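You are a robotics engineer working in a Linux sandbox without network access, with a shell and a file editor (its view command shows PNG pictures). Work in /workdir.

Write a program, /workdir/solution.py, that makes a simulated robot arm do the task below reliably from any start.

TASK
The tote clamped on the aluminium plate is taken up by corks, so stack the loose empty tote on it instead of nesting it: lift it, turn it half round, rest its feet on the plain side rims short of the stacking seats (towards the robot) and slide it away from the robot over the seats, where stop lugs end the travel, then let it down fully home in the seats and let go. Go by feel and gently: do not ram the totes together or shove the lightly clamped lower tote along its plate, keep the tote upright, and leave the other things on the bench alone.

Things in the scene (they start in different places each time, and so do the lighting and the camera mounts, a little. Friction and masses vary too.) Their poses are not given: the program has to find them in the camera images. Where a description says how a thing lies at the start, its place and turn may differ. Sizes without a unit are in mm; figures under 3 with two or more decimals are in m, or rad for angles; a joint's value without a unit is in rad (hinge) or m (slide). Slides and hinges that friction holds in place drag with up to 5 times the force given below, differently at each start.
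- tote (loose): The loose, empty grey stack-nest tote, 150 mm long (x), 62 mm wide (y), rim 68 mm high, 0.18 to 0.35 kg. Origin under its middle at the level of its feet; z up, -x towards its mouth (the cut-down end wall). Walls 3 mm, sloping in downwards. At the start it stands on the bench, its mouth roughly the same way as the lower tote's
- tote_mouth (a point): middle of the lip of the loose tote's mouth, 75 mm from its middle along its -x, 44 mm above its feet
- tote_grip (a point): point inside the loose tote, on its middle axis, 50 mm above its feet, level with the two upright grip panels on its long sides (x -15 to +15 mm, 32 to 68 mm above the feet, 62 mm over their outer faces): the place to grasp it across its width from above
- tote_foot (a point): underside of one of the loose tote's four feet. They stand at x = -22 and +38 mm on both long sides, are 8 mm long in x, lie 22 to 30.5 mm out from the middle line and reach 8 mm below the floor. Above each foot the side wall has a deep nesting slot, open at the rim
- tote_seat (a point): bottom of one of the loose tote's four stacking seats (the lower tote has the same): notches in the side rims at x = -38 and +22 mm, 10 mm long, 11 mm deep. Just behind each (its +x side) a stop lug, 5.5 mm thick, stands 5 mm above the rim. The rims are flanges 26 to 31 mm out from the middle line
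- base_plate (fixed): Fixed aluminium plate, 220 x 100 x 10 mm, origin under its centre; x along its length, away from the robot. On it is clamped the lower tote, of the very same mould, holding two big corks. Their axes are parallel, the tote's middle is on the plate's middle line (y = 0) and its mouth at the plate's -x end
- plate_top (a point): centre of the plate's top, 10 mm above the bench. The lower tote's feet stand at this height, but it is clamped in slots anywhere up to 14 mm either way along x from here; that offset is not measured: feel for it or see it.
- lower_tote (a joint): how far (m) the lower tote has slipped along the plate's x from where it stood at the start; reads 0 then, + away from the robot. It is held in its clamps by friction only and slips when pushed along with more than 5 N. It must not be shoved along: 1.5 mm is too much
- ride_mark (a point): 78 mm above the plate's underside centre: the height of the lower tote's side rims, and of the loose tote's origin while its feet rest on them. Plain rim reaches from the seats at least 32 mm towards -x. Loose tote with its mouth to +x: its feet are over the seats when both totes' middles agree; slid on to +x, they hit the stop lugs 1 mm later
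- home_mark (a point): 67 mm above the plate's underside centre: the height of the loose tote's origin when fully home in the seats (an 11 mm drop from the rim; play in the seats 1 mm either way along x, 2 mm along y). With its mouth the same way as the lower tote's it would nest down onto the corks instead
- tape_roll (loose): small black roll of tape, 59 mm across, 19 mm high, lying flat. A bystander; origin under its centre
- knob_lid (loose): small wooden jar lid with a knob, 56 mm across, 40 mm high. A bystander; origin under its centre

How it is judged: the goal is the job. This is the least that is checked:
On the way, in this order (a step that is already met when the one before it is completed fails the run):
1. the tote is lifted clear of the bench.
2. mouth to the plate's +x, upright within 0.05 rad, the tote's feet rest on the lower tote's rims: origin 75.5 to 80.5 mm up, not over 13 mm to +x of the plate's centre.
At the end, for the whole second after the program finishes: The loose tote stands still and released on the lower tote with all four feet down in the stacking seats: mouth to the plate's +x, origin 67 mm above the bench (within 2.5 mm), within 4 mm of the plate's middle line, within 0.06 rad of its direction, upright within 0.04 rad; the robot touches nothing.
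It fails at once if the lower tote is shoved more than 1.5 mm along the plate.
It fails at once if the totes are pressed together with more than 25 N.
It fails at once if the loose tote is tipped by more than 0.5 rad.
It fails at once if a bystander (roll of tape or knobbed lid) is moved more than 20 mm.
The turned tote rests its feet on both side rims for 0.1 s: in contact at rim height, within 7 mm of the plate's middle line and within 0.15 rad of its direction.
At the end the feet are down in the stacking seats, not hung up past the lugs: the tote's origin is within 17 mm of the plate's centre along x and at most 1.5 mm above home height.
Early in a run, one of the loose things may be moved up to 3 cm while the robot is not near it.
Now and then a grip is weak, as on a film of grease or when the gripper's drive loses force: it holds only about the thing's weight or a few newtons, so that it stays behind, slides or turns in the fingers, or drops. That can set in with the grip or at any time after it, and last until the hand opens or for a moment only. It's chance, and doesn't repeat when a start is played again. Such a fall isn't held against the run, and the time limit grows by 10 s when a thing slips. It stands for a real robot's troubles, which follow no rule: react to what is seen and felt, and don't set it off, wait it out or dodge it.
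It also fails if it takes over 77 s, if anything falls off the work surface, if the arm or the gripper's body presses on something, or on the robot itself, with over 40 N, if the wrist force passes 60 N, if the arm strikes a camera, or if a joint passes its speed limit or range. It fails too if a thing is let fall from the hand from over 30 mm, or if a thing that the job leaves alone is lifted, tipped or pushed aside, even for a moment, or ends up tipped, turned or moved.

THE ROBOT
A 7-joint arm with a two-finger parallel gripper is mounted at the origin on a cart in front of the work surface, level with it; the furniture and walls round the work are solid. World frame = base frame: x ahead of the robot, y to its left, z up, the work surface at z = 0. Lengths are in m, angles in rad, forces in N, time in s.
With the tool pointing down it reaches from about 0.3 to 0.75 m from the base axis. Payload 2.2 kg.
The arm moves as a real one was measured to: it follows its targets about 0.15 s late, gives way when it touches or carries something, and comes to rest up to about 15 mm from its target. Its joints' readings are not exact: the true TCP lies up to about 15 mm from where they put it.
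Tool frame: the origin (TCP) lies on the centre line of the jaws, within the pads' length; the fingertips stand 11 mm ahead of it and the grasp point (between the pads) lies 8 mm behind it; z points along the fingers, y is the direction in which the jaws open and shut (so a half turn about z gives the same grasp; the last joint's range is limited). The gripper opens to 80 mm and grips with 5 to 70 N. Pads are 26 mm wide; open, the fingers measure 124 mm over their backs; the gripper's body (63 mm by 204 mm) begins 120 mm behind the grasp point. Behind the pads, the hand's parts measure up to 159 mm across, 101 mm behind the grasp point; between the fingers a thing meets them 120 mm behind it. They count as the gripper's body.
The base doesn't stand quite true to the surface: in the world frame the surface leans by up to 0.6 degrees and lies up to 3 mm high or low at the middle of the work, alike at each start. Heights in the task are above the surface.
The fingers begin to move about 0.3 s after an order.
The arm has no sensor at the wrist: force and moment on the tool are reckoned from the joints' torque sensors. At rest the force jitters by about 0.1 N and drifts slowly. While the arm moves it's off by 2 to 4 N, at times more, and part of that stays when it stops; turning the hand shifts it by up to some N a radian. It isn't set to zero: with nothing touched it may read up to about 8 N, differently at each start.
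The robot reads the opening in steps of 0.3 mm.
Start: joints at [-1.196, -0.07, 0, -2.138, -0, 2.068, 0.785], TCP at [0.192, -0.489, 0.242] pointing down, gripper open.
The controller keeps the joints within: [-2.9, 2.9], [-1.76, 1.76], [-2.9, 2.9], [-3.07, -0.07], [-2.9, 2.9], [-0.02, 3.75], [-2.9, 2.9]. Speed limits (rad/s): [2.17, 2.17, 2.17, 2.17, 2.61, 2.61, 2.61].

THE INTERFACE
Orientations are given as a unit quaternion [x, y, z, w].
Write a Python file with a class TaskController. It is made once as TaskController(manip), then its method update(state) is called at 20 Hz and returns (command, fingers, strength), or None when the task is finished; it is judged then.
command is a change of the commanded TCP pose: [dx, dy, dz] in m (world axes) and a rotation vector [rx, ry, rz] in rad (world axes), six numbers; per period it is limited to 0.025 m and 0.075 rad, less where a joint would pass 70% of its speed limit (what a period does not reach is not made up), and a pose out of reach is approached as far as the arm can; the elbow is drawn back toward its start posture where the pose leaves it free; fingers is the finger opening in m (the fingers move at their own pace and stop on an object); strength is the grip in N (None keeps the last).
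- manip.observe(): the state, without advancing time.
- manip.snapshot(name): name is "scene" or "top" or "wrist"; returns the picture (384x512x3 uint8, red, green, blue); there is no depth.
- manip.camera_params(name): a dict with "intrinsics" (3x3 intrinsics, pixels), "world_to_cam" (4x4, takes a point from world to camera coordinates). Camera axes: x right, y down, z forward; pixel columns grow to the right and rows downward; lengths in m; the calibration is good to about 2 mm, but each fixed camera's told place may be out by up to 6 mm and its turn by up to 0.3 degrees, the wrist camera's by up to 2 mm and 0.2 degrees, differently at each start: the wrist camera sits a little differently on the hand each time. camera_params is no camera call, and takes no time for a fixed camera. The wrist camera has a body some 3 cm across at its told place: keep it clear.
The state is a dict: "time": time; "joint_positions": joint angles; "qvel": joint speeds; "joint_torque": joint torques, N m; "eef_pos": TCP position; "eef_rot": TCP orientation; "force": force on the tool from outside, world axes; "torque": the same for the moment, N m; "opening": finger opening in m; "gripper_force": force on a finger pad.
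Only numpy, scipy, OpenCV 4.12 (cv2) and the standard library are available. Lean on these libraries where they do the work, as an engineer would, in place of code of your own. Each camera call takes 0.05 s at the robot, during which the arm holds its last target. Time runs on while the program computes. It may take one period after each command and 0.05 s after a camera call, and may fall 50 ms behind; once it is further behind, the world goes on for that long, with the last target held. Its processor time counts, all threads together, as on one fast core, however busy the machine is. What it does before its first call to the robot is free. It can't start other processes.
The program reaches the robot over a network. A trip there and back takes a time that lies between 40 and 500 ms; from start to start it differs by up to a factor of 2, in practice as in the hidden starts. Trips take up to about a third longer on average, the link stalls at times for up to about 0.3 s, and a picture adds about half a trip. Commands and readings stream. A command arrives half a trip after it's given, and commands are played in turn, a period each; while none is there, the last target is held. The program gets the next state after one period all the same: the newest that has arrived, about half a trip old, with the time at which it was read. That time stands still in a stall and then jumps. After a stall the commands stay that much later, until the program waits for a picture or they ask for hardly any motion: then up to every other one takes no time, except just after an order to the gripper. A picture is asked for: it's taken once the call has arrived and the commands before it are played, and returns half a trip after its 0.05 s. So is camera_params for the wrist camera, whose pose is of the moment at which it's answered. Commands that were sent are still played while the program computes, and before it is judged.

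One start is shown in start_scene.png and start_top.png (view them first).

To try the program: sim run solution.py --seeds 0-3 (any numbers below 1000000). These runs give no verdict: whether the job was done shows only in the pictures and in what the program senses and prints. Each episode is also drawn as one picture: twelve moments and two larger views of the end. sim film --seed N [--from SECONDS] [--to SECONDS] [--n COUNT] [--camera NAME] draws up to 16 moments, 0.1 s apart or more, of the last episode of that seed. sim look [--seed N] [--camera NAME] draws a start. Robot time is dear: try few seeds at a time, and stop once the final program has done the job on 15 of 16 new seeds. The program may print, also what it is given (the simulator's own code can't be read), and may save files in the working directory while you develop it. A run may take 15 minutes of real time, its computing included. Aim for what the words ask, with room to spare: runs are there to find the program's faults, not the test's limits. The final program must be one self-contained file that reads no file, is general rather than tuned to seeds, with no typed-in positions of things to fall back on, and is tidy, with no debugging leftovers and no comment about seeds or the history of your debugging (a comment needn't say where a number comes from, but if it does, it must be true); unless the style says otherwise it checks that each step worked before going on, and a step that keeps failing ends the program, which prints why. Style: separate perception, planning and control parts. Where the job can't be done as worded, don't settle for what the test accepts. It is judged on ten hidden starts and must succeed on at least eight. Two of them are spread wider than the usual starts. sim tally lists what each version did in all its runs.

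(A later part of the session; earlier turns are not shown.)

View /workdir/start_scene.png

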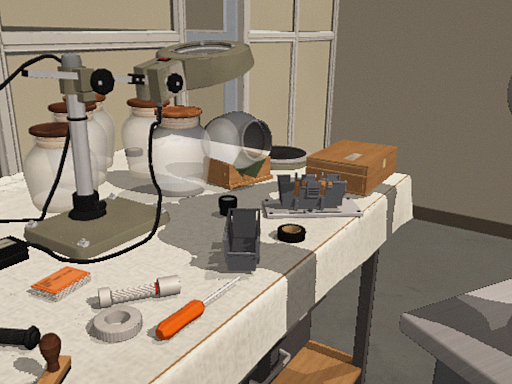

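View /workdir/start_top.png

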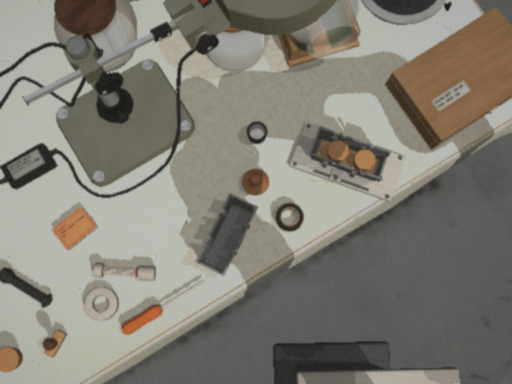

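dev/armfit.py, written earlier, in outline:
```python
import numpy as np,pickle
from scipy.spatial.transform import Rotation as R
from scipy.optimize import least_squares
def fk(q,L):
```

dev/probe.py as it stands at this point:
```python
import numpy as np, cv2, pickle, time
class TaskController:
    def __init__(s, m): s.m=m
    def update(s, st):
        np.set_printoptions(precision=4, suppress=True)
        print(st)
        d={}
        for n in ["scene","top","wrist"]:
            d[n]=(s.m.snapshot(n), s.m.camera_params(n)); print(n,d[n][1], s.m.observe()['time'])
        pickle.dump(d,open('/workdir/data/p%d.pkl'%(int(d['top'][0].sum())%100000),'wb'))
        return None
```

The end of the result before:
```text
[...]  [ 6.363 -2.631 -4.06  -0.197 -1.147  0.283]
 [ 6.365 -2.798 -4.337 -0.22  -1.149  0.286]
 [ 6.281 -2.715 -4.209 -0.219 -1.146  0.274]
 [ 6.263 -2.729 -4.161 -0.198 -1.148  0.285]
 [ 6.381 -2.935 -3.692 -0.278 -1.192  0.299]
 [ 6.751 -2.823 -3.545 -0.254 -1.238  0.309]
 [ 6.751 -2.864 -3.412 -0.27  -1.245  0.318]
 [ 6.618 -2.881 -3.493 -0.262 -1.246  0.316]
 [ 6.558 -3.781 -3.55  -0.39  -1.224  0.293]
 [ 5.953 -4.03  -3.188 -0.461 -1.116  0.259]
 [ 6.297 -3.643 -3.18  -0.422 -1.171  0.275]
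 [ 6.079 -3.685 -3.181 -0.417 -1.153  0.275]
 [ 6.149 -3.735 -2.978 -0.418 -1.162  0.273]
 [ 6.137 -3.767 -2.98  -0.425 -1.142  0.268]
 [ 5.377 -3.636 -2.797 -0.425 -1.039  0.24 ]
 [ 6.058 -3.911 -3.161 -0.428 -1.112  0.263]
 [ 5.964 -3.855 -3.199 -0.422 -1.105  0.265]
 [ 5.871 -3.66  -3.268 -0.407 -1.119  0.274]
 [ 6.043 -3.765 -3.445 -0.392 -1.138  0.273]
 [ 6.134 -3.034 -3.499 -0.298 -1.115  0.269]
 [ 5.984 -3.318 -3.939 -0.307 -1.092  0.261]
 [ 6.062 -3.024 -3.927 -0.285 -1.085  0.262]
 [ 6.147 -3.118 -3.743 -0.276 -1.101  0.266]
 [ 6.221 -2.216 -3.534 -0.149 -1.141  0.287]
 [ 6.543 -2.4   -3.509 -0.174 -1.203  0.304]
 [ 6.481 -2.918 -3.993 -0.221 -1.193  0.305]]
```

```bash
cd /workdir; cat > dev/armfit2.py <<'E'
import sys;sys.path.insert(0,'dev')
from armfit import *
L=.3013
l,_=pickle.load(open('data/ex.pkl','rb'))
t=np.array([a[0]['time'] for a in l]);Q=np.array([a[0]['joint_positions'] for a in l])
br=[0]+[i for i in range(1,len(t)) if t[i]-t[i-1]>.5]+[len(t)]
tc=np.zeros(len(t))
for a,b in zip(br,br[1:]): k=np.arange(b-a)*.05;tc[a:b]=k+np.median(t[a:b]-k)
dt=.04;ts=np.arange(0,42.5,dt);it=lambda a,b,c:np.array([np.interp(a,b,c[:,j]) for j in range(7)]).T
Qs=it(ts,t,Q);Js=np.array([fk(q,L)[2] for q in Qs]);sp=abs(np.gradient(Qs,dt,axis=0)).max(1);W=1/(1+sp/.05)
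A=np.einsum('nij,nik->njk',Js[:,:3],Js[:,:3]);B=np.einsum('nij,nik->njk',Js[:,3:],Js[:,3:])
Kq=np.diag([40,30,50,25,35,25,10.]);Dq=np.diag([4,6,5,5,3,2,1.])
for kn in (.02,.03,.05):
    q=Q[0].copy();QD=[]
    for st,c,r in l:
        J=fk(q,L)[2];q=q+(np.eye(7)-np.linalg.pinv(J)@J)@(Q[0]-q)*kn
        for _ in range(2):
            p,rr,J=fk(q,L);q=q+np.linalg.pinv(J)@np.r_[c-p,(R.from_quat(r)*R.from_matrix(rr).inv()).as_rotvec()]
        QD.append(q)
    QD=np.array(QD)
    def sim(X):
        qd=np.array([it(ts-x[0],tc,QD) for x in X]);q=np.tile(Qs[0],(len(X),1));v=0*q;out=[];c=X[:,:,None,None]
        for n in range(len(ts)):
            out.append(q.copy())
            K=A[n]*c[:,1]+B[n]*c[:,2]+Kq;D=A[n]*c[:,3]+B[n]*c[:,4]+Dq*c[:,5]+K*dt/2
            tau=np.einsum('pij,pj->pi',K,qd[:,n]-q)+X[:,13:20]
            for _ in range(4):
                for j in range(7):
                    r=tau[:,j]-(D[:,j]*v).sum(1)+D[:,j,j]*v[:,j];v[:,j]=(r-np.clip(r,-X[:,6+j],X[:,6+j]))/D[:,j,j]
            q=q+v*dt
        e=np.array(out).transpose(1,0,2)-Qs
        e=np.concatenate([np.einsum('nij,pnj->pni',Js,e)*[1e3,1e3,1e3,200,200,200]*W[:,None]],2).reshape(len(X),-1)
        return np.c_[e,X[:,13:]*3]
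    x=np.r_[.2,400,15,37,2,1,1,1,1,1,.5,.5,.3,np.zeros(7)];s=np.r_[.01,10,.5,2,.1,.05,np.ones(14)*.02]
    def jac(x): r=sim(np.vstack([x,x+np.diag(s)]));return ((r[1:]-r[0])/s[:,None]).T
    o=least_squares(lambda x:sim(x[None])[0],x,jac,x_scale=s,max_nfev=14,loss='soft_l1')
    print(kn,o.fun[:-7].reshape(-1,6).std(0),np.median(abs(o.fun)),o.x, (QD-Q)[np.array(br[1:-3])-1,2])
E
OMP_NUM_THREADS=1 python3 dev/armfit2.py
```

```text
0.02 [27.327 14.657 52.222 19.981 12.483  4.313] 6.261019516057526 [  0.283 -33.513  19.792  29.1     2.519   1.062   0.825   0.409   1.027   1.465   0.344   0.311  -0.109  -0.116  -0.927  -0.042   1.292   0.505   1.237   1.547] [0.236 0.396 0.501 0.622 0.58  0.596 0.931 1.084 0.928]
0.03 [23.911 19.776 44.175 17.214 10.632  4.613] 7.805714474646998 [  0.282 -38.671  15.188  36.074   2.335   0.718   0.828   0.409   1.037   1.697   0.374  -0.263  -0.084  -0.125  -0.943  -0.053   1.239   0.493   1.176   1.535] [0.245 0.409 0.512 0.627 0.558 0.574 0.942 1.1   0.921]
0.05 [16.748 17.736 20.888  9.284  8.031  3.753] 5.9400468060206455 [  0.225 -37.058   7.673  19.211   2.418  -0.154   0.724   0.496   1.071   1.636   0.854  -0.195   0.083  -0.205  -1.047  -0.113   1.136   0.516   1.092   1.421] [0.259 0.424 0.518 0.629 0.533 0.555 0.961 1.115 0.905]
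/workdir/dev/armfit2.py:29: RuntimeWarning: overflow encountered in add
  r=tau[:,j]-(D[:,j]*v).sum(1)+D[:,j,j]*v[:,j];v[:,j]=(r-np.clip(r,-X[:,6+j],X[:,6+j]))/D[:,j,j]
numpy/_core/_methods.py:51: RuntimeWarning: invalid value encountered in reduce
  return umr_sum(a, axis, dtype, out, keepdims, initial, where)
/workdir/dev/armfit2.py:32: RuntimeWarning: overflow encountered in multiply
  e=np.concatenate([np.einsum('nij,pnj->pni',Js,e)*[1e3,1e3,1e3,200,200,200]*W[:,None]],2).reshape(len(X),-1)
scipy/optimize/_lsq/least_squares.py:235: RuntimeWarning: overflow encountered in square
  z = (f / f_scale) ** 2
```

```bash
cd /workdir; sed -i 's/@(Q\[0\]-q)\*kn/@((Q[0]-q)*[0,0,1,0,0,0,0])*kn/; s/(.02,.03,.05)/(.04,.05,.07)/' dev/armfit2.py; OMP_NUM_THREADS=1 python3 dev/armfit2.py
```

```text
0.04 [0.621 0.907 1.049 0.359 0.515 0.652] 0.24575501558431231 [  0.359 322.415   8.672  -5.724   1.011   0.92    0.623   0.938  -0.005   0.446   0.789   1.106   0.187  -0.646   0.59   -0.091  -0.358  -0.13    0.011   0.181] [-0.087 -0.06  -0.042 -0.024  0.019  0.137  0.171  0.088  0.049]
0.05 [0.644 0.93  0.878 0.39  0.496 0.65 ] 0.2605931143029176 [  0.36  392.501   9.526  -3.803   1.108   0.895   0.405   0.99    0.025   0.446   0.725   1.126   0.2    -0.702   0.705  -0.684  -0.46   -0.102  -0.03    0.156] [-0.132 -0.1   -0.071 -0.046 -0.014  0.114  0.151  0.064  0.024]
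0.07 [0.555 0.832 0.821 0.445 0.502 0.72 ] 0.27595078614525326 [  0.36  299.757   8.542  -5.786   1.062   0.938   0.062   0.878  -0.105   0.462   0.688   1.053   0.208  -0.964   0.591  -0.319  -0.33   -0.189  -0.02    0.154] [-0.199 -0.15  -0.099 -0.068 -0.058  0.09   0.131  0.035 -0.006]
numpy/_core/_methods.py:51: RuntimeWarning: invalid value encountered in reduce
  return umr_sum(a, axis, dtype, out, keepdims, initial, where)
/workdir/dev/armfit2.py:32: RuntimeWarning: overflow encountered in multiply
  e=np.concatenate([np.einsum('nij,pnj->pni',Js,e)*[1e3,1e3,1e3,200,200,200]*W[:,None]],2).reshape(len(X),-1)
scipy/optimize/_lsq/least_squares.py:235: RuntimeWarning: overflow encountered in square
  z = (f / f_scale) ** 2
/workdir/dev/armfit2.py:29: RuntimeWarning: invalid value encountered in subtract
  r=tau[:,j]-(D[:,j]*v).sum(1)+D[:,j,j]*v[:,j];v[:,j]=(r-np.clip(r,-X[:,6+j],X[:,6+j]))/D[:,j,j]
/workdir/dev/armfit2.py:29: RuntimeWarning: overflow encountered in subtract
  r=tau[:,j]-(D[:,j]*v).sum(1)+D[:,j,j]*v[:,j];v[:,j]=(r-np.clip(r,-X[:,6+j],X[:,6+j]))/D[:,j,j]
```

```bash
cd /workdir; cat > dev/plot.py <<'E'
import numpy as np,cv2
def plot(t,rows,fn,W=1700,H=170):
    out=[];C=[(0,0,220),(0,150,0),(220,0,0),(0,0,0),(200,0,200),(0,170,200)]
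    for name,Y,*lim in rows:
        Y=np.array(Y,float).reshape(len(t),-1);lo,hi=lim[0] if lim else (np.nanmin(Y),np.nanmax(Y)+1e-9);im=np.full((H,W,3),255,'u1')
        X=lambda a:(a-t[0])/(t[-1]-t[0])*(W-1);Z=lambda y:np.clip((hi-y)/(hi-lo)*(H-1),-2,H+2)
        for s in range(int(t[0])+1,int(t[-1])+1):
            cv2.line(im,(int(X(s)),0),(int(X(s)),H),(225,)*3);cv2.putText(im,str(s),(int(X(s)),H-3),0,.35,(90,)*3)
        cv2.line(im,(0,int(Z(0))),(W,int(Z(0))),(170,)*3)
        for k in range(Y.shape[1]): cv2.polylines(im,[np.c_[X(t),Z(np.nan_to_num(Y[:,k]))].astype('i4')],0,C[k%6],1,16)
        cv2.putText(im,f'{name} [{lo:.3g},{hi:.3g}]',(3,14),0,.5,(0,0,0));im[0]=0;out.append(im)
    cv2.imwrite(fn,np.vstack(out))
E
python3 -c "
import sys;sys.path.insert(0,'dev')
from armfit import *;from plot import plot
l,_=pickle.load(open('data/ex.pkl','rb'))
t=np.array([a[0]['time'] for a in l]);Q=np.array([a[0]['joint_positions'] for a in l])
a,b=np.searchsorted(t,[30.5,42.7]);J=np.linalg.pinv(fk(Q[a],.3013)[2]*[1,1,0,1,1,1,1]);s=l[a][0]
f=lambda p,r:J@np.r_[p-s['eef_pos'],(R.from_quat(r)*R.from_quat(s['eef_rot']).inv()).as_rotvec()]*1e3
C=np.array([f(c,r) for _,c,r in l[a:b]])
plot(t[a:b],[('q%d'%(j+1),np.c_[C[:,j],(Q[a:b,j]-Q[a,j])*1e3]) for j in range(7)],'pics/m.png')
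for i in range(1,len(t)):
  if t[i]-t[i-1]>.5:
    s=l[i][0];J=np.linalg.pinv(fk(Q[i],.3013)[2]*[1,1,0,1,1,1,1]);print(f(*l[i][1:]).round(1),np.sign(Q[i]-Q[i-14]))
"
```

View /workdir/pics/m.png

```text
[  2.3  11.   -0.   17.4 -13.2 -17.1  -9.7] [ 1.  1. -1.  1. -1. -1. -1.]
[  2.   -3.9  -0.   -7.2 -12.7  20.    1.9] [ 1.  1. -1. -1. -1.  1. -1.]
[  0.8 -21.3   0.  -23.8  13.7  25.1 -20.3] [ 1. -1. -1. -1.  1.  1. -1.]
[ -2.5 -22.2  -0.  -22.7 -23.7  22.8  -6.3] [ 1. -1. -1. -1. -1.  1. -1.]
[  6.5  13.6   0.   25.8  11.5 -32.3 -11.7] [ 1.  1. -1.  1.  1. -1.  1.]
[  5.4  21.3  -0.   34.7   6.9 -37.4  -3.1] [ 1.  1. -1.  1. -1. -1.  1.]
[  0.8 -21.3  -0.  -27.3  21.1  27.3 -25.6] [-1. -1.  1. -1.  1.  1. -1.]
[  1.9 -19.3  -0.  -22.7  21.1  27.7 -30.2] [-1. -1.  1. -1.  1.  1. -1.]
[  1.2   9.9   0.   21.6  18.3 -27.1 -25.7] [-1.  1.  1.  1.  1. -1. -1.]
[  0.6 -23.2   0.  -30.5  14.2  32.9 -21.3] [ 1. -1. -1. -1.  1.  1.  1.]
[ -0.6  -8.7   0.    2.7   8.1 -22.9 -25.9] [-1. -1.  1.  1. -1. -1. -1.]
```

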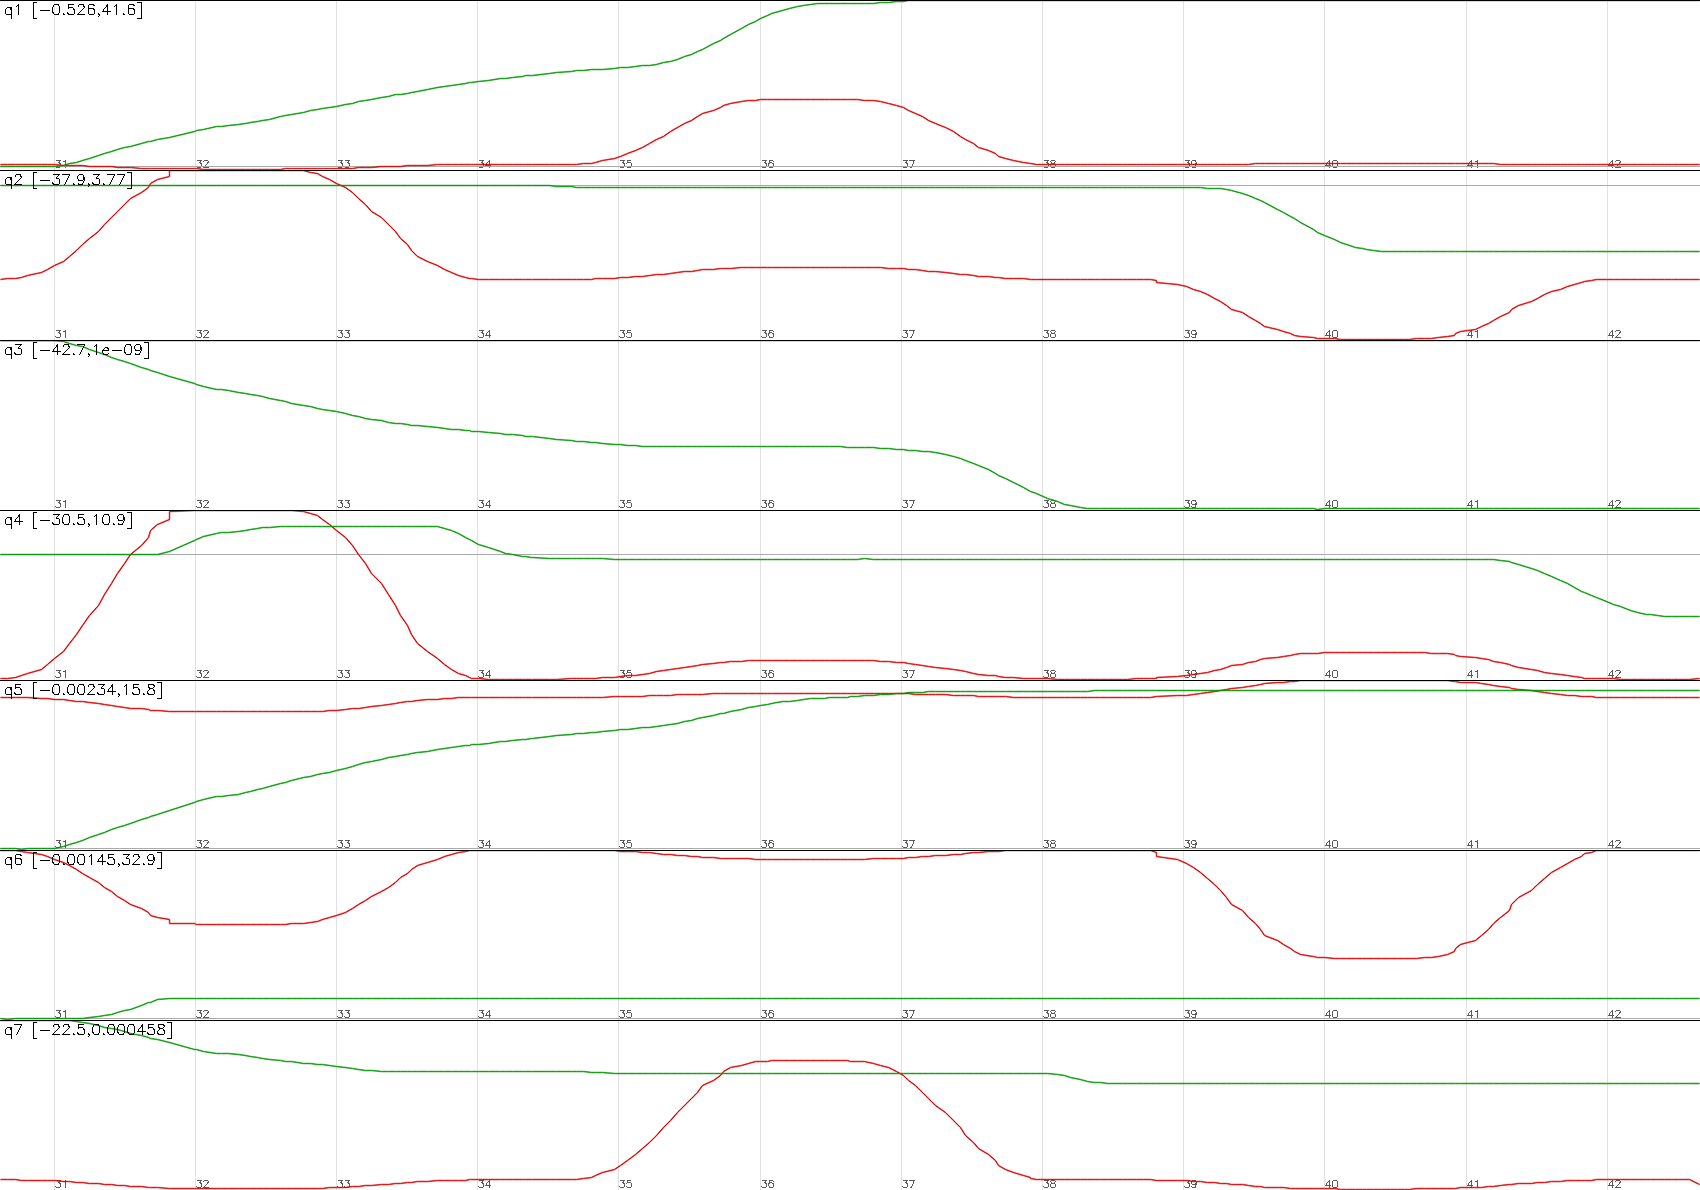

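```bash
cd /workdir; python3 -c "
import sys;sys.path.insert(0,'dev')
from armfit import *
l,_=pickle.load(open('data/ex.pkl','rb'))
for st,c,r in l[-42::2]+l[-1:]: print(round(st['time'],2),st['joint_positions'],((st['eef_pos']-c)*1e3).round(1),((R.from_quat(st['eef_rot'])*R.from_quat(r).inv()).as_rotvec()*1e3).round())
"; sed -i '/print(st)/d; s/; print(n,d.*$//' dev/probe.py; sim run dev/probe.py --seeds 1-15 | grep ran
```

```text
44.07 [ 0.669  0.285  0.043 -1.938 -0.023  2.234 -2.763] [ 3.8  1.8 -4.4] [  4. -13. -28.]
44.79 [ 0.669  0.285  0.044 -1.938 -0.023  2.234 -2.77 ] [ 3.6  1.9 -4.5] [  3. -12. -20.]
44.9 [ 0.669  0.285  0.044 -1.938 -0.023  2.234 -2.77 ] [ 3.6  1.9 -4.5] [  4. -12. -23.]
44.98 [ 0.669  0.285  0.044 -1.938 -0.023  2.234 -2.77 ] [ 3.6  1.9 -4.5] [  4. -12. -34.]
45.12 [ 0.669  0.285  0.044 -1.938 -0.023  2.234 -2.77 ] [ 3.6  1.9 -4.5] [  4. -12. -55.]
45.19 [ 0.669  0.285  0.044 -1.938 -0.023  2.234 -2.771] [ 3.6  1.9 -4.5] [  4. -12. -85.]
45.31 [ 0.668  0.285  0.045 -1.938 -0.023  2.234 -2.775] [ 3.6  2.  -4.5] [   4.  -12. -120.]
45.42 [ 0.666  0.285  0.047 -1.938 -0.023  2.234 -2.786] [ 3.4  2.2 -4.4] [   5.  -12. -154.]
45.48 [ 0.663  0.285  0.05  -1.938 -0.023  2.234 -2.798] [ 3.2  2.4 -4.4] [   6.  -11. -192.]
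45.56 [ 0.656  0.285  0.058 -1.938 -0.023  2.234 -2.816] [ 2.8  2.8 -4.4] [   7.   -9. -224.]
45.71 [ 0.619  0.285  0.099 -1.938 -0.031  2.232 -2.852] [ 1.4  3.9 -4. ] [  10.   -5. -226.]
45.81 [ 0.539  0.285  0.186 -1.938 -0.064  2.226 -2.866] [-0.3  3.9 -2.9] [   7.   -5. -227.]
45.92 [ 0.446  0.286  0.284 -1.94  -0.099  2.221 -2.873] [-0.4  2.6 -1. ] [   6.   -5. -229.]
46.02 [ 0.335  0.295  0.404 -1.942 -0.149  2.214 -2.877] [-1.1  0.8 -1.1] [   1.   -6. -212.]
46.11 [ 0.233  0.312  0.517 -1.943 -0.2    2.208 -2.877] [-2.6  0.2 -2.8] [  -5.   -7. -186.]
46.2 [ 0.121  0.338  0.639 -1.943 -0.259  2.2   -2.877] [-3.5 -0.3 -4.5] [  -8.   -6. -149.]
46.26 [ 0.058  0.355  0.708 -1.943 -0.295  2.195 -2.877] [-3.3 -0.8 -5.1] [  -8.   -7. -127.]
46.4 [-0.058  0.392  0.835 -1.943 -0.365  2.184 -2.878] [-2.1 -1.8 -4.5] [ -4.  -8. -84.]
46.49 [-0.105  0.41   0.888 -1.941 -0.395  2.178 -2.878] [-1.5 -1.6 -3.4] [ -1.  -9. -66.]
46.59 [-0.134  0.424  0.921 -1.939 -0.414  2.172 -2.878] [-1.1 -0.9 -2.4] [  3.  -9. -54.]
46.7 [-0.147  0.433  0.937 -1.936 -0.423  2.17  -2.878] [-1.  -0.1 -2.1] [  6.  -8. -48.]
46.75 [-0.149  0.434  0.94  -1.936 -0.425  2.169 -2.878] [-1.   0.2 -2.1] [  6.  -7. -47.]
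seed 1: ran (3.12 s)
seed 2: ran (2.7 s)
seed 3: ran (3.48 s)
seed 4: ran (3.49 s)
seed 5: ran (3.74 s)
seed 6: ran (3.49 s)
seed 7: ran (3.3 s)
seed 8: ran (4.13 s)
seed 9: ran (3.48 s)
seed 10: ran (3.5 s)
seed 11: ran (3.34 s)
seed 12: ran (2.8 s)
seed 13: ran (3.98 s)
seed 14: ran (3.72 s)
seed 15: ran (3.22 s)
```

```bash
cd /workdir; cat > dev/p0_head.py <<'E'
"""Stack the loose tote, turned half round, on the tote that is clamped to the plate.

Perception fits edge models of the totes and the plate to the pictures, planning turns the
fitted poses into hand poses, control makes the soft, sticky arm hold them, and the job runs
these in order, checking each step. Poses are 4x4 matrices; lengths are in m unless marked.
"""
from collections import deque

import cv2
import numpy as np
from scipy.spatial.transform import Rotation

cv2.setNumThreads(1)
MM = 1e-3


def pose(xyz=(0, 0, 0), rotvec=(0, 0, 0)):
    T = np.eye(4)
    T[:3, :3] = cv2.Rodrigues(np.array(rotvec, float))[0]
    T[:3, 3] = xyz
    return T


def level_pose(xyz, yaw):
    return pose(xyz, (0, 0, yaw))


def nudged(T, step):
    """T shifted by step[:3] and turned about its own origin by step[3:], in world axes."""
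    out = pose(rotvec=step[3:]) @ T
    out[:3, 3] = T[:3, 3] + step[:3]
    return out


def difference(A, B):
    """The step that nudges B onto A."""
    turn = Rotation.from_matrix(A[:3, :3] @ B[:3, :3].T).as_rotvec()
    return np.r_[A[:3, 3] - B[:3, 3], turn]


def apply(T, points):
    return points @ T[:3, :3].T + T[:3, 3]


def yaw_of(T):
    return np.arctan2(T[1, 0], T[0, 0])


def tilt_of(T):
    return np.arccos(np.clip(T[2, 2], -1, 1))


def wrap(angle):
    return (angle + np.pi) % (2 * np.pi) - np.pi


def unit(v):
    return v / (np.linalg.norm(v, axis=-1, keepdims=True) + 1e-12)


inv = np.linalg.inv
norm = np.linalg.norm
HALF_TURN = level_pose((0, 0, 0), np.pi)


E
cat > dev/p1_perc.py <<'E'
# ------------------------------------------------------------------------------ perception

def block(x, y, z, x_top=None, y_top=None):
    """Corners [i, j, k] of a block from its ranges in mm; its top may differ from its base."""
    xs, ys = (x, x_top or x), (y, y_top or y)
    return MM * np.array([[[(xs[k][i], ys[k][j], z[k]) for k in (0, 1)]
                           for j in (0, 1)] for i in (0, 1)], float)


def both_sides(blocks):
    return blocks + [b * (1, -1, 1) for b in blocks]


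def tote_blocks(D=(21, 29, 63, 73, 65, 71, 71, 73, -16.5, 43.5, 11, 41, 32)):
    def wall(x, top):
        def across(z):
            outer = np.interp(z, (8, 68), (D[0], D[1]))
            return outer - 3, outer
        return block(tuple(np.clip(x, -D[2], D[2])), across(8), (8, top), tuple(np.clip(x, -D[3], D[3])), across(top))

    rims = ((-75, -43), (D[8], 17), (D[9], 75))
    lugs = ((-33, -27.5), (27, 32.5))
    side = [block(x, (26, 31), (D[4], 68)) for x in rims]
    side += [block(x, (26, 31), (D[4], 73)) for x in lugs]
    side += [wall(x, 66) for x in rims + lugs]
    side += [wall(x, 57) for x in ((-43, -33), (17, 27))]
    side += [wall(x, D[12]) for x in ((-27.5, D[8]), (32.5, D[9]))]
    side += [block((x - 4, x + 4), (22, 30.5), (0, 26), y_top=(22, 27)) for x in (-22, 38)]
    side += [block((-15, 15), (26, 31), (32, 66))]
    return both_sides(side) + [
        block((-D[2], D[2]), (-D[0], D[0]), (8, D[10])),
        block((D[2] - 3, D[2]), (-D[0], D[0]), (8, 66), (D[3] - 3, D[3]), (-D[1], D[1])),
        block((D[5], 75), (-31, 31), (D[4], 68)),
        block((-D[2], 3 - D[2]), (-D[0], D[0]), (8, 42), (-D[7], 3 - D[7]), (-25, 25)),
        block((-75, -D[6]), (-25, 25), (D[11], 44))]


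class Model:
    """A body made of convex blocks, with points spread along its outer edges."""

    def __init__(self, blocks, spacing=2.5 * MM):
        normals, levels, samples = [], [], []
        for corners in blocks:
            face = {}
            for axis in range(3):
                for end in (0, 1):
                    c = np.take(corners, end, axis)
                    n = unit(np.cross(c[1, 1] - c[0, 0], c[1, 0] - c[0, 1]))
                    n *= np.sign(n @ (c.mean((0, 1)) - corners.mean((0, 1, 2))))
                    face[axis, end] = n
                    normals.append(n)
                    levels.append(n @ c[0, 0])
            for a, b in ((0, 1), (0, 2), (1, 2)):
                for i, j in np.ndindex(2, 2):
                    p, q = np.take(np.take(corners, j, b), i, a)
                    count = max(1, round(norm(q - p) / spacing))
                    samples += [(p + (q - p) * (k + 0.5) / count, unit(q - p), face[a, i], face[b, j])
                                for k in range(count)]
        self.normals = np.array(normals).reshape(-1, 6, 3).swapaxes(0, 1)
        self.levels = np.array(levels).reshape(-1, 6, 1).swapaxes(0, 1)
        points, along, n1, n2 = np.array(samples).swapaxes(0, 1)
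        joined = np.zeros(len(points), bool)
        for side in (n1 - n2, n2 - n1, n1 + n2):
            joined |= (self._heights(points + 0.3 * MM * side) < 0).all(0).any(0)
        self.points, self.along, self.outward = points[~joined], along[~joined], (n1 + n2)[~joined]

    def _heights(self, points):
        return (self.normals @ points.T - self.levels).astype(np.float32)

    def hides(self, points, eye):
        """Which points the body hides from the eye, all in the body's frame."""
        start, end = self._heights(points), self._heights(eye[None])
        cut = start / (start - end + 1e-9)
        enter = np.where(start > end, cut, 0).max(0)
        leave = np.where(start > end, 1, cut).min(0)
        return (enter < leave).any(0)


TOTE = Model(tote_blocks())
PLATE = Model([block((-110, 110), (-50, 50), (-10, 0))], 4 * MM)


class View:
    """One picture with its camera, reduced to contrast gradients."""

    def __init__(self, rgb, intrinsics, camera):
        self.rgb, self.K, self.camera, self.to_camera = rgb, intrinsics, camera, inv(camera)
        smooth = cv2.GaussianBlur(rgb.astype(np.float32), (0, 0), 0.7)
        grey = cv2.cvtColor(smooth, cv2.COLOR_RGB2GRAY)
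        fingers = (smooth[..., 2] < 0.3 * smooth[..., 0]).astype(np.uint8)
        self.clear = cv2.dilate(fingers, np.ones((7, 7), np.uint8)) == 0
        self.gradient = np.dstack([cv2.Scharr(grey, cv2.CV_32F, *d) / 32 * self.clear
                                   for d in ((1, 0), (0, 1))])
        self.brightness = cv2.blur(grey, (5, 5)) + 25

    def project(self, points):
        p = apply(self.to_camera, points) @ self.K.T
        return p[:, :2] / p[:, 2:]

    def edges(self, model, T, chosen):
        """Pixels and unit normals in the picture of the chosen edge points."""
        at = self.project(apply(T, model.points[chosen]))
        ahead = self.project(apply(T, model.points[chosen] + MM * model.along[chosen]))
        return at, unit(ahead - at)[:, ::-1] * (1, -1)

    def visible(self, model, T, others=()):
        """Indices of the edge points that are in the picture and hidden by no body."""
        eye = self.camera[:3, 3]
        world = apply(T, model.points + 0.15 * MM * model.outward)
        at = self.project(world)
        end_on = np.abs((unit(world - eye) * (model.along @ T[:3, :3].T)).sum(1)) > 0.93
        chosen = np.flatnonzero(((at > 3) & (at < np.array(self.clear.shape[::-1]) - 4)).all(1) & ~end_on)
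        chosen = chosen[~model.hides(apply(inv(T), world[chosen]), apply(inv(T), eye))]
        for body, where in others:
            for margin in 2 * MM * np.array([(1, 1, 0), (1, -1, 0), (-1, 1, 0), (-1, -1, 0)]):
                local = apply(inv(where), world[chosen]) + margin
                chosen = chosen[~body.hides(local, apply(inv(where), eye))]
        return chosen

    def match(self, at, normal, reach):
        """Offset along each normal to the likeliest edge within reach, and its strength, 0 to 1."""
        steps = np.arange(-reach - 1, reach + 1.01, 0.5)
        grid = (at[:, None] + normal[:, None] * steps[:, None]).astype(np.float32)
        slope = np.abs((cv2.remap(self.gradient, grid, None, cv2.INTER_CUBIC) * normal[:, None]).sum(2))
        level = cv2.remap(self.brightness, grid, None, cv2.INTER_LINEAR, borderValue=255)
        before, here, after = slope[:, :-2], slope[:, 1:-1], slope[:, 2:]
        strength = edge_strength(here / level[:, 1:-1]) * ((here > before) & (here >= after))
        best = (strength * np.exp(-(steps[1:-1] / reach) ** 2)).argmax(1)
        pick = np.arange(len(at)), best
        a, b, c = before[pick], here[pick], after[pick]
        shift = np.clip((c - a) / np.maximum(2 * b - a - c, 1e-6) / 4, -0.25, 0.25)
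        return steps[best + 1] + shift, strength[pick]

    def search(self, model, guesses, reach):
        """Slide each guess up to reach pixels across the picture; its best score and pose."""
        pad = reach + 1
        maps = [np.pad(edge_strength(np.abs(self.gradient @ np.float32([np.cos(a), np.sin(a)]))
                                     / self.brightness), pad) for a in np.arange(8) * np.pi / 8]
        maps = [m - cv2.blur(m, (9, 9)) / 2 for m in maps]
        found = []
        for T in guesses:
            at, normal = self.edges(model, T, self.visible(model, T))
            kinds = np.round(np.arctan2(normal[:, 1], normal[:, 0]) * 8 / np.pi).astype(int) % 8
            total = np.zeros((2 * reach + 1,) * 2, np.float32)
            for (u, v), kind in zip(np.round(at).astype(int) + pad, kinds):
                total += maps[kind][v - reach:v + reach + 1, u - reach:u + reach + 1]
            _, score, _, spot = cv2.minMaxLoc(total)
            depth = apply(self.to_camera @ T, np.array([0, 0, 0.06]))[2]
            shift = self.camera[:3, :2] @ (np.array(spot) - reach) * depth / self.K[0, 0]
            found.append((score / max(len(at), 200), nudged(T, np.r_[shift, 0, 0, 0])))
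        return found


def edge_strength(contrast):
    return contrast ** 2 / (contrast ** 2 + 0.03 ** 2)


def fit(view, bodies, spread, reaches=(4, 3, 2, 1.5), screens=()):
    """Fit parameters x, expected to be 0 give or take spread, to the edges in the view.

    bodies(x) lists (model, pose) pairs; screens are further pairs that only block the sight.
    Returns x and, for each body, the share of its visible edges that the picture bears out.
    """
    x = np.zeros(len(spread))
    start = bodies(x)
    chosen = [view.visible(model, T, [*start[:i], *screens]) for i, (model, T) in enumerate(start)]
    owner = np.concatenate([np.full(len(c), i) for i, c in enumerate(chosen)])
    if len(owner) < 12:
        return x, np.zeros(len(start))

    def edges(x):
        parts = [view.edges(model, T, c) for (model, T), c in zip(bodies(x), chosen)]
        return [np.vstack(column) for column in zip(*parts)]

    for reach in reaches:
        at, normal = edges(x)
        offset, strength = view.match(at, normal, reach)
        J = np.column_stack([((edges(x + d)[0] - at) * normal).sum(1) / 0.01
                             for d in 0.01 * np.diag(spread)])
        step = np.zeros(len(x))
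        for scale in np.linspace(reach / 2, reach / 4, 5):
            weight = strength / (1 + ((offset - J @ step) / scale) ** 2)
            step = np.linalg.solve(J.T * weight @ J + np.eye(len(x)), J.T @ (weight * offset) - x / spread)
        x = x + step * spread
    good = strength * (np.abs(offset - J @ step) < 0.7)
    u, v = np.clip(at.astype(int), 0, np.array(view.clear.shape[::-1]) - 1).T
    clear = view.clear[v, u]
    view.dbg = (at, normal, offset, J @ step, strength)  #DBG
    return x, np.bincount(owner, good, len(start)) / np.maximum(np.bincount(owner, clear, len(start)), 12)


E
cat > dev/util.py <<'E'
import pickle,glob,time,sys,os
import numpy as np,cv2
np.set_printoptions(precision=2, suppress=True,linewidth=200)
def draw(v,z=4,size=(260,260)):
    at,n,off,js,s=v.dbg;c=(at.min(0)+at.max(0))/2;o=c-np.array(size)/2
    im=cv2.warpAffine((255*(v.rgb[...,::-1]/255)**.65).astype('u1'),np.c_[np.eye(2)*z,-o*z],(int(size[0]*z),int(size[1]*z)),flags=cv2.INTER_CUBIC)
    for a,nn,f,j,ss in zip(at,n,off,js,s):
        p=(a+nn*j-o)*z;t=nn[::-1]*[1,-1]*2
        cv2.line(im,tuple(((p-t)*16).astype(int)),tuple(((p+t)*16).astype(int)),(255,80,0) if ss<.25 else (0,255,0) if abs(f-j)<.7 else (0,0,255),1,16,4)
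    return im
def sheet(I,k,fn='pics/m.png'):
    I=I+[I[0]*0]*(-len(I)%k);cv2.imwrite(fn,np.vstack([np.hstack(I[i:i+k]) for i in range(0,len(I),k)]))
E
cat > dev/t1.py <<'E'
from util import *
exec(open('dev/p0_head.py').read()+open('dev/p1_perc.py').read())
l,p=pickle.load(open('data/ex.pkl','rb'))
V=[View(d['wrist'][0],d['wrist'][1]['intrinsics'],inv(d['wrist'][1]['world_to_cam'])) for d in p]
I=[];out=[]
for i,v in enumerate(V):
    t0=time.process_time()
    G=level_pose([.585,.046,.01],.753) if i<4 else level_pose([.4635,.3978,0],.6)
    f=v.search(TOTE,[G@level_pose([0,0,z],a) for z in (-.007,.007) for a in (-.04,0,.04)]+[G@HALF_TURN],30)
    sc,T=max(f,key=lambda a:a[0])
    for k in range(2):
        x,q=fit(v,lambda x:[(TOTE,nudged(T,x))],np.array([.01,.01,.01,.02,.02,.05]));T=nudged(T,x)
    print(i,round(sc,2),round(f[-1][0],2),q,difference(T,G)*1e3,time.process_time()-t0);I.append(draw(v,2.6));out.append(T)
pickle.dump(out,open('data/poses.pkl','wb'))
sheet([I[i] for i in (1,2,3,4,5,6,7,8,10)],3)
E
OMP_NUM_THREADS=1 python3 dev/t1.py
```

View /workdir/pics/m.png

```text
0 0.47 0.37 [0.58] [  1.71  -8.13  10.36  12.08  42.22 -13.63] 0.051616929000000034
1 0.39 0.3 [0.48] [  6.84  -8.7    6.7   -4.08 -44.46 -10.76] 0.04805920099999994
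2 0.43 0.32 [0.52] [  3.11  -5.53   8.76  45.44  12.95 -13.11] 0.03857011499999996
3 0.35 0.21 [0.44] [ 3.83 -0.92  7.81 28.8  -2.4  -8.24] 0.07011862300000005
4 0.4 0.27 [0.51] [ 8.82 -5.24  6.89 46.96 -9.37 -6.98] 0.07084914200000003
5 0.32 0.25 [0.6] [  7.77  -5.02   8.56  24.78 -30.92   2.11] 0.06824278400000006
6 0.43 0.4 [0.53] [ 11.27 -10.54   6.79  -2.15 -21.35  -7.69] 0.05182254999999991
7 0.34 0.26 [0.38] [  6.61 -10.3    8.89 -17.84 -15.94  -4.51] 0.058756766999999877
8 0.39 0.35 [0.51] [ 11.6   -8.6    5.65  12.77 -44.93  -6.51] 0.05149980100000007
9 0.46 0.37 [0.53] [ 12.65 -10.14   5.8   -2.85 -44.22  -9.76] 0.05238805000000002
10 0.34 0.27 [0.55] [ 9.37 -4.42  4.81 75.71  4.37 -1.89] 0.054233009000000054
11 0.4 0.33 [0.56] [ 10.95  -9.67   3.92  15.21 -30.73  -9.36] 0.054059029000000036
```

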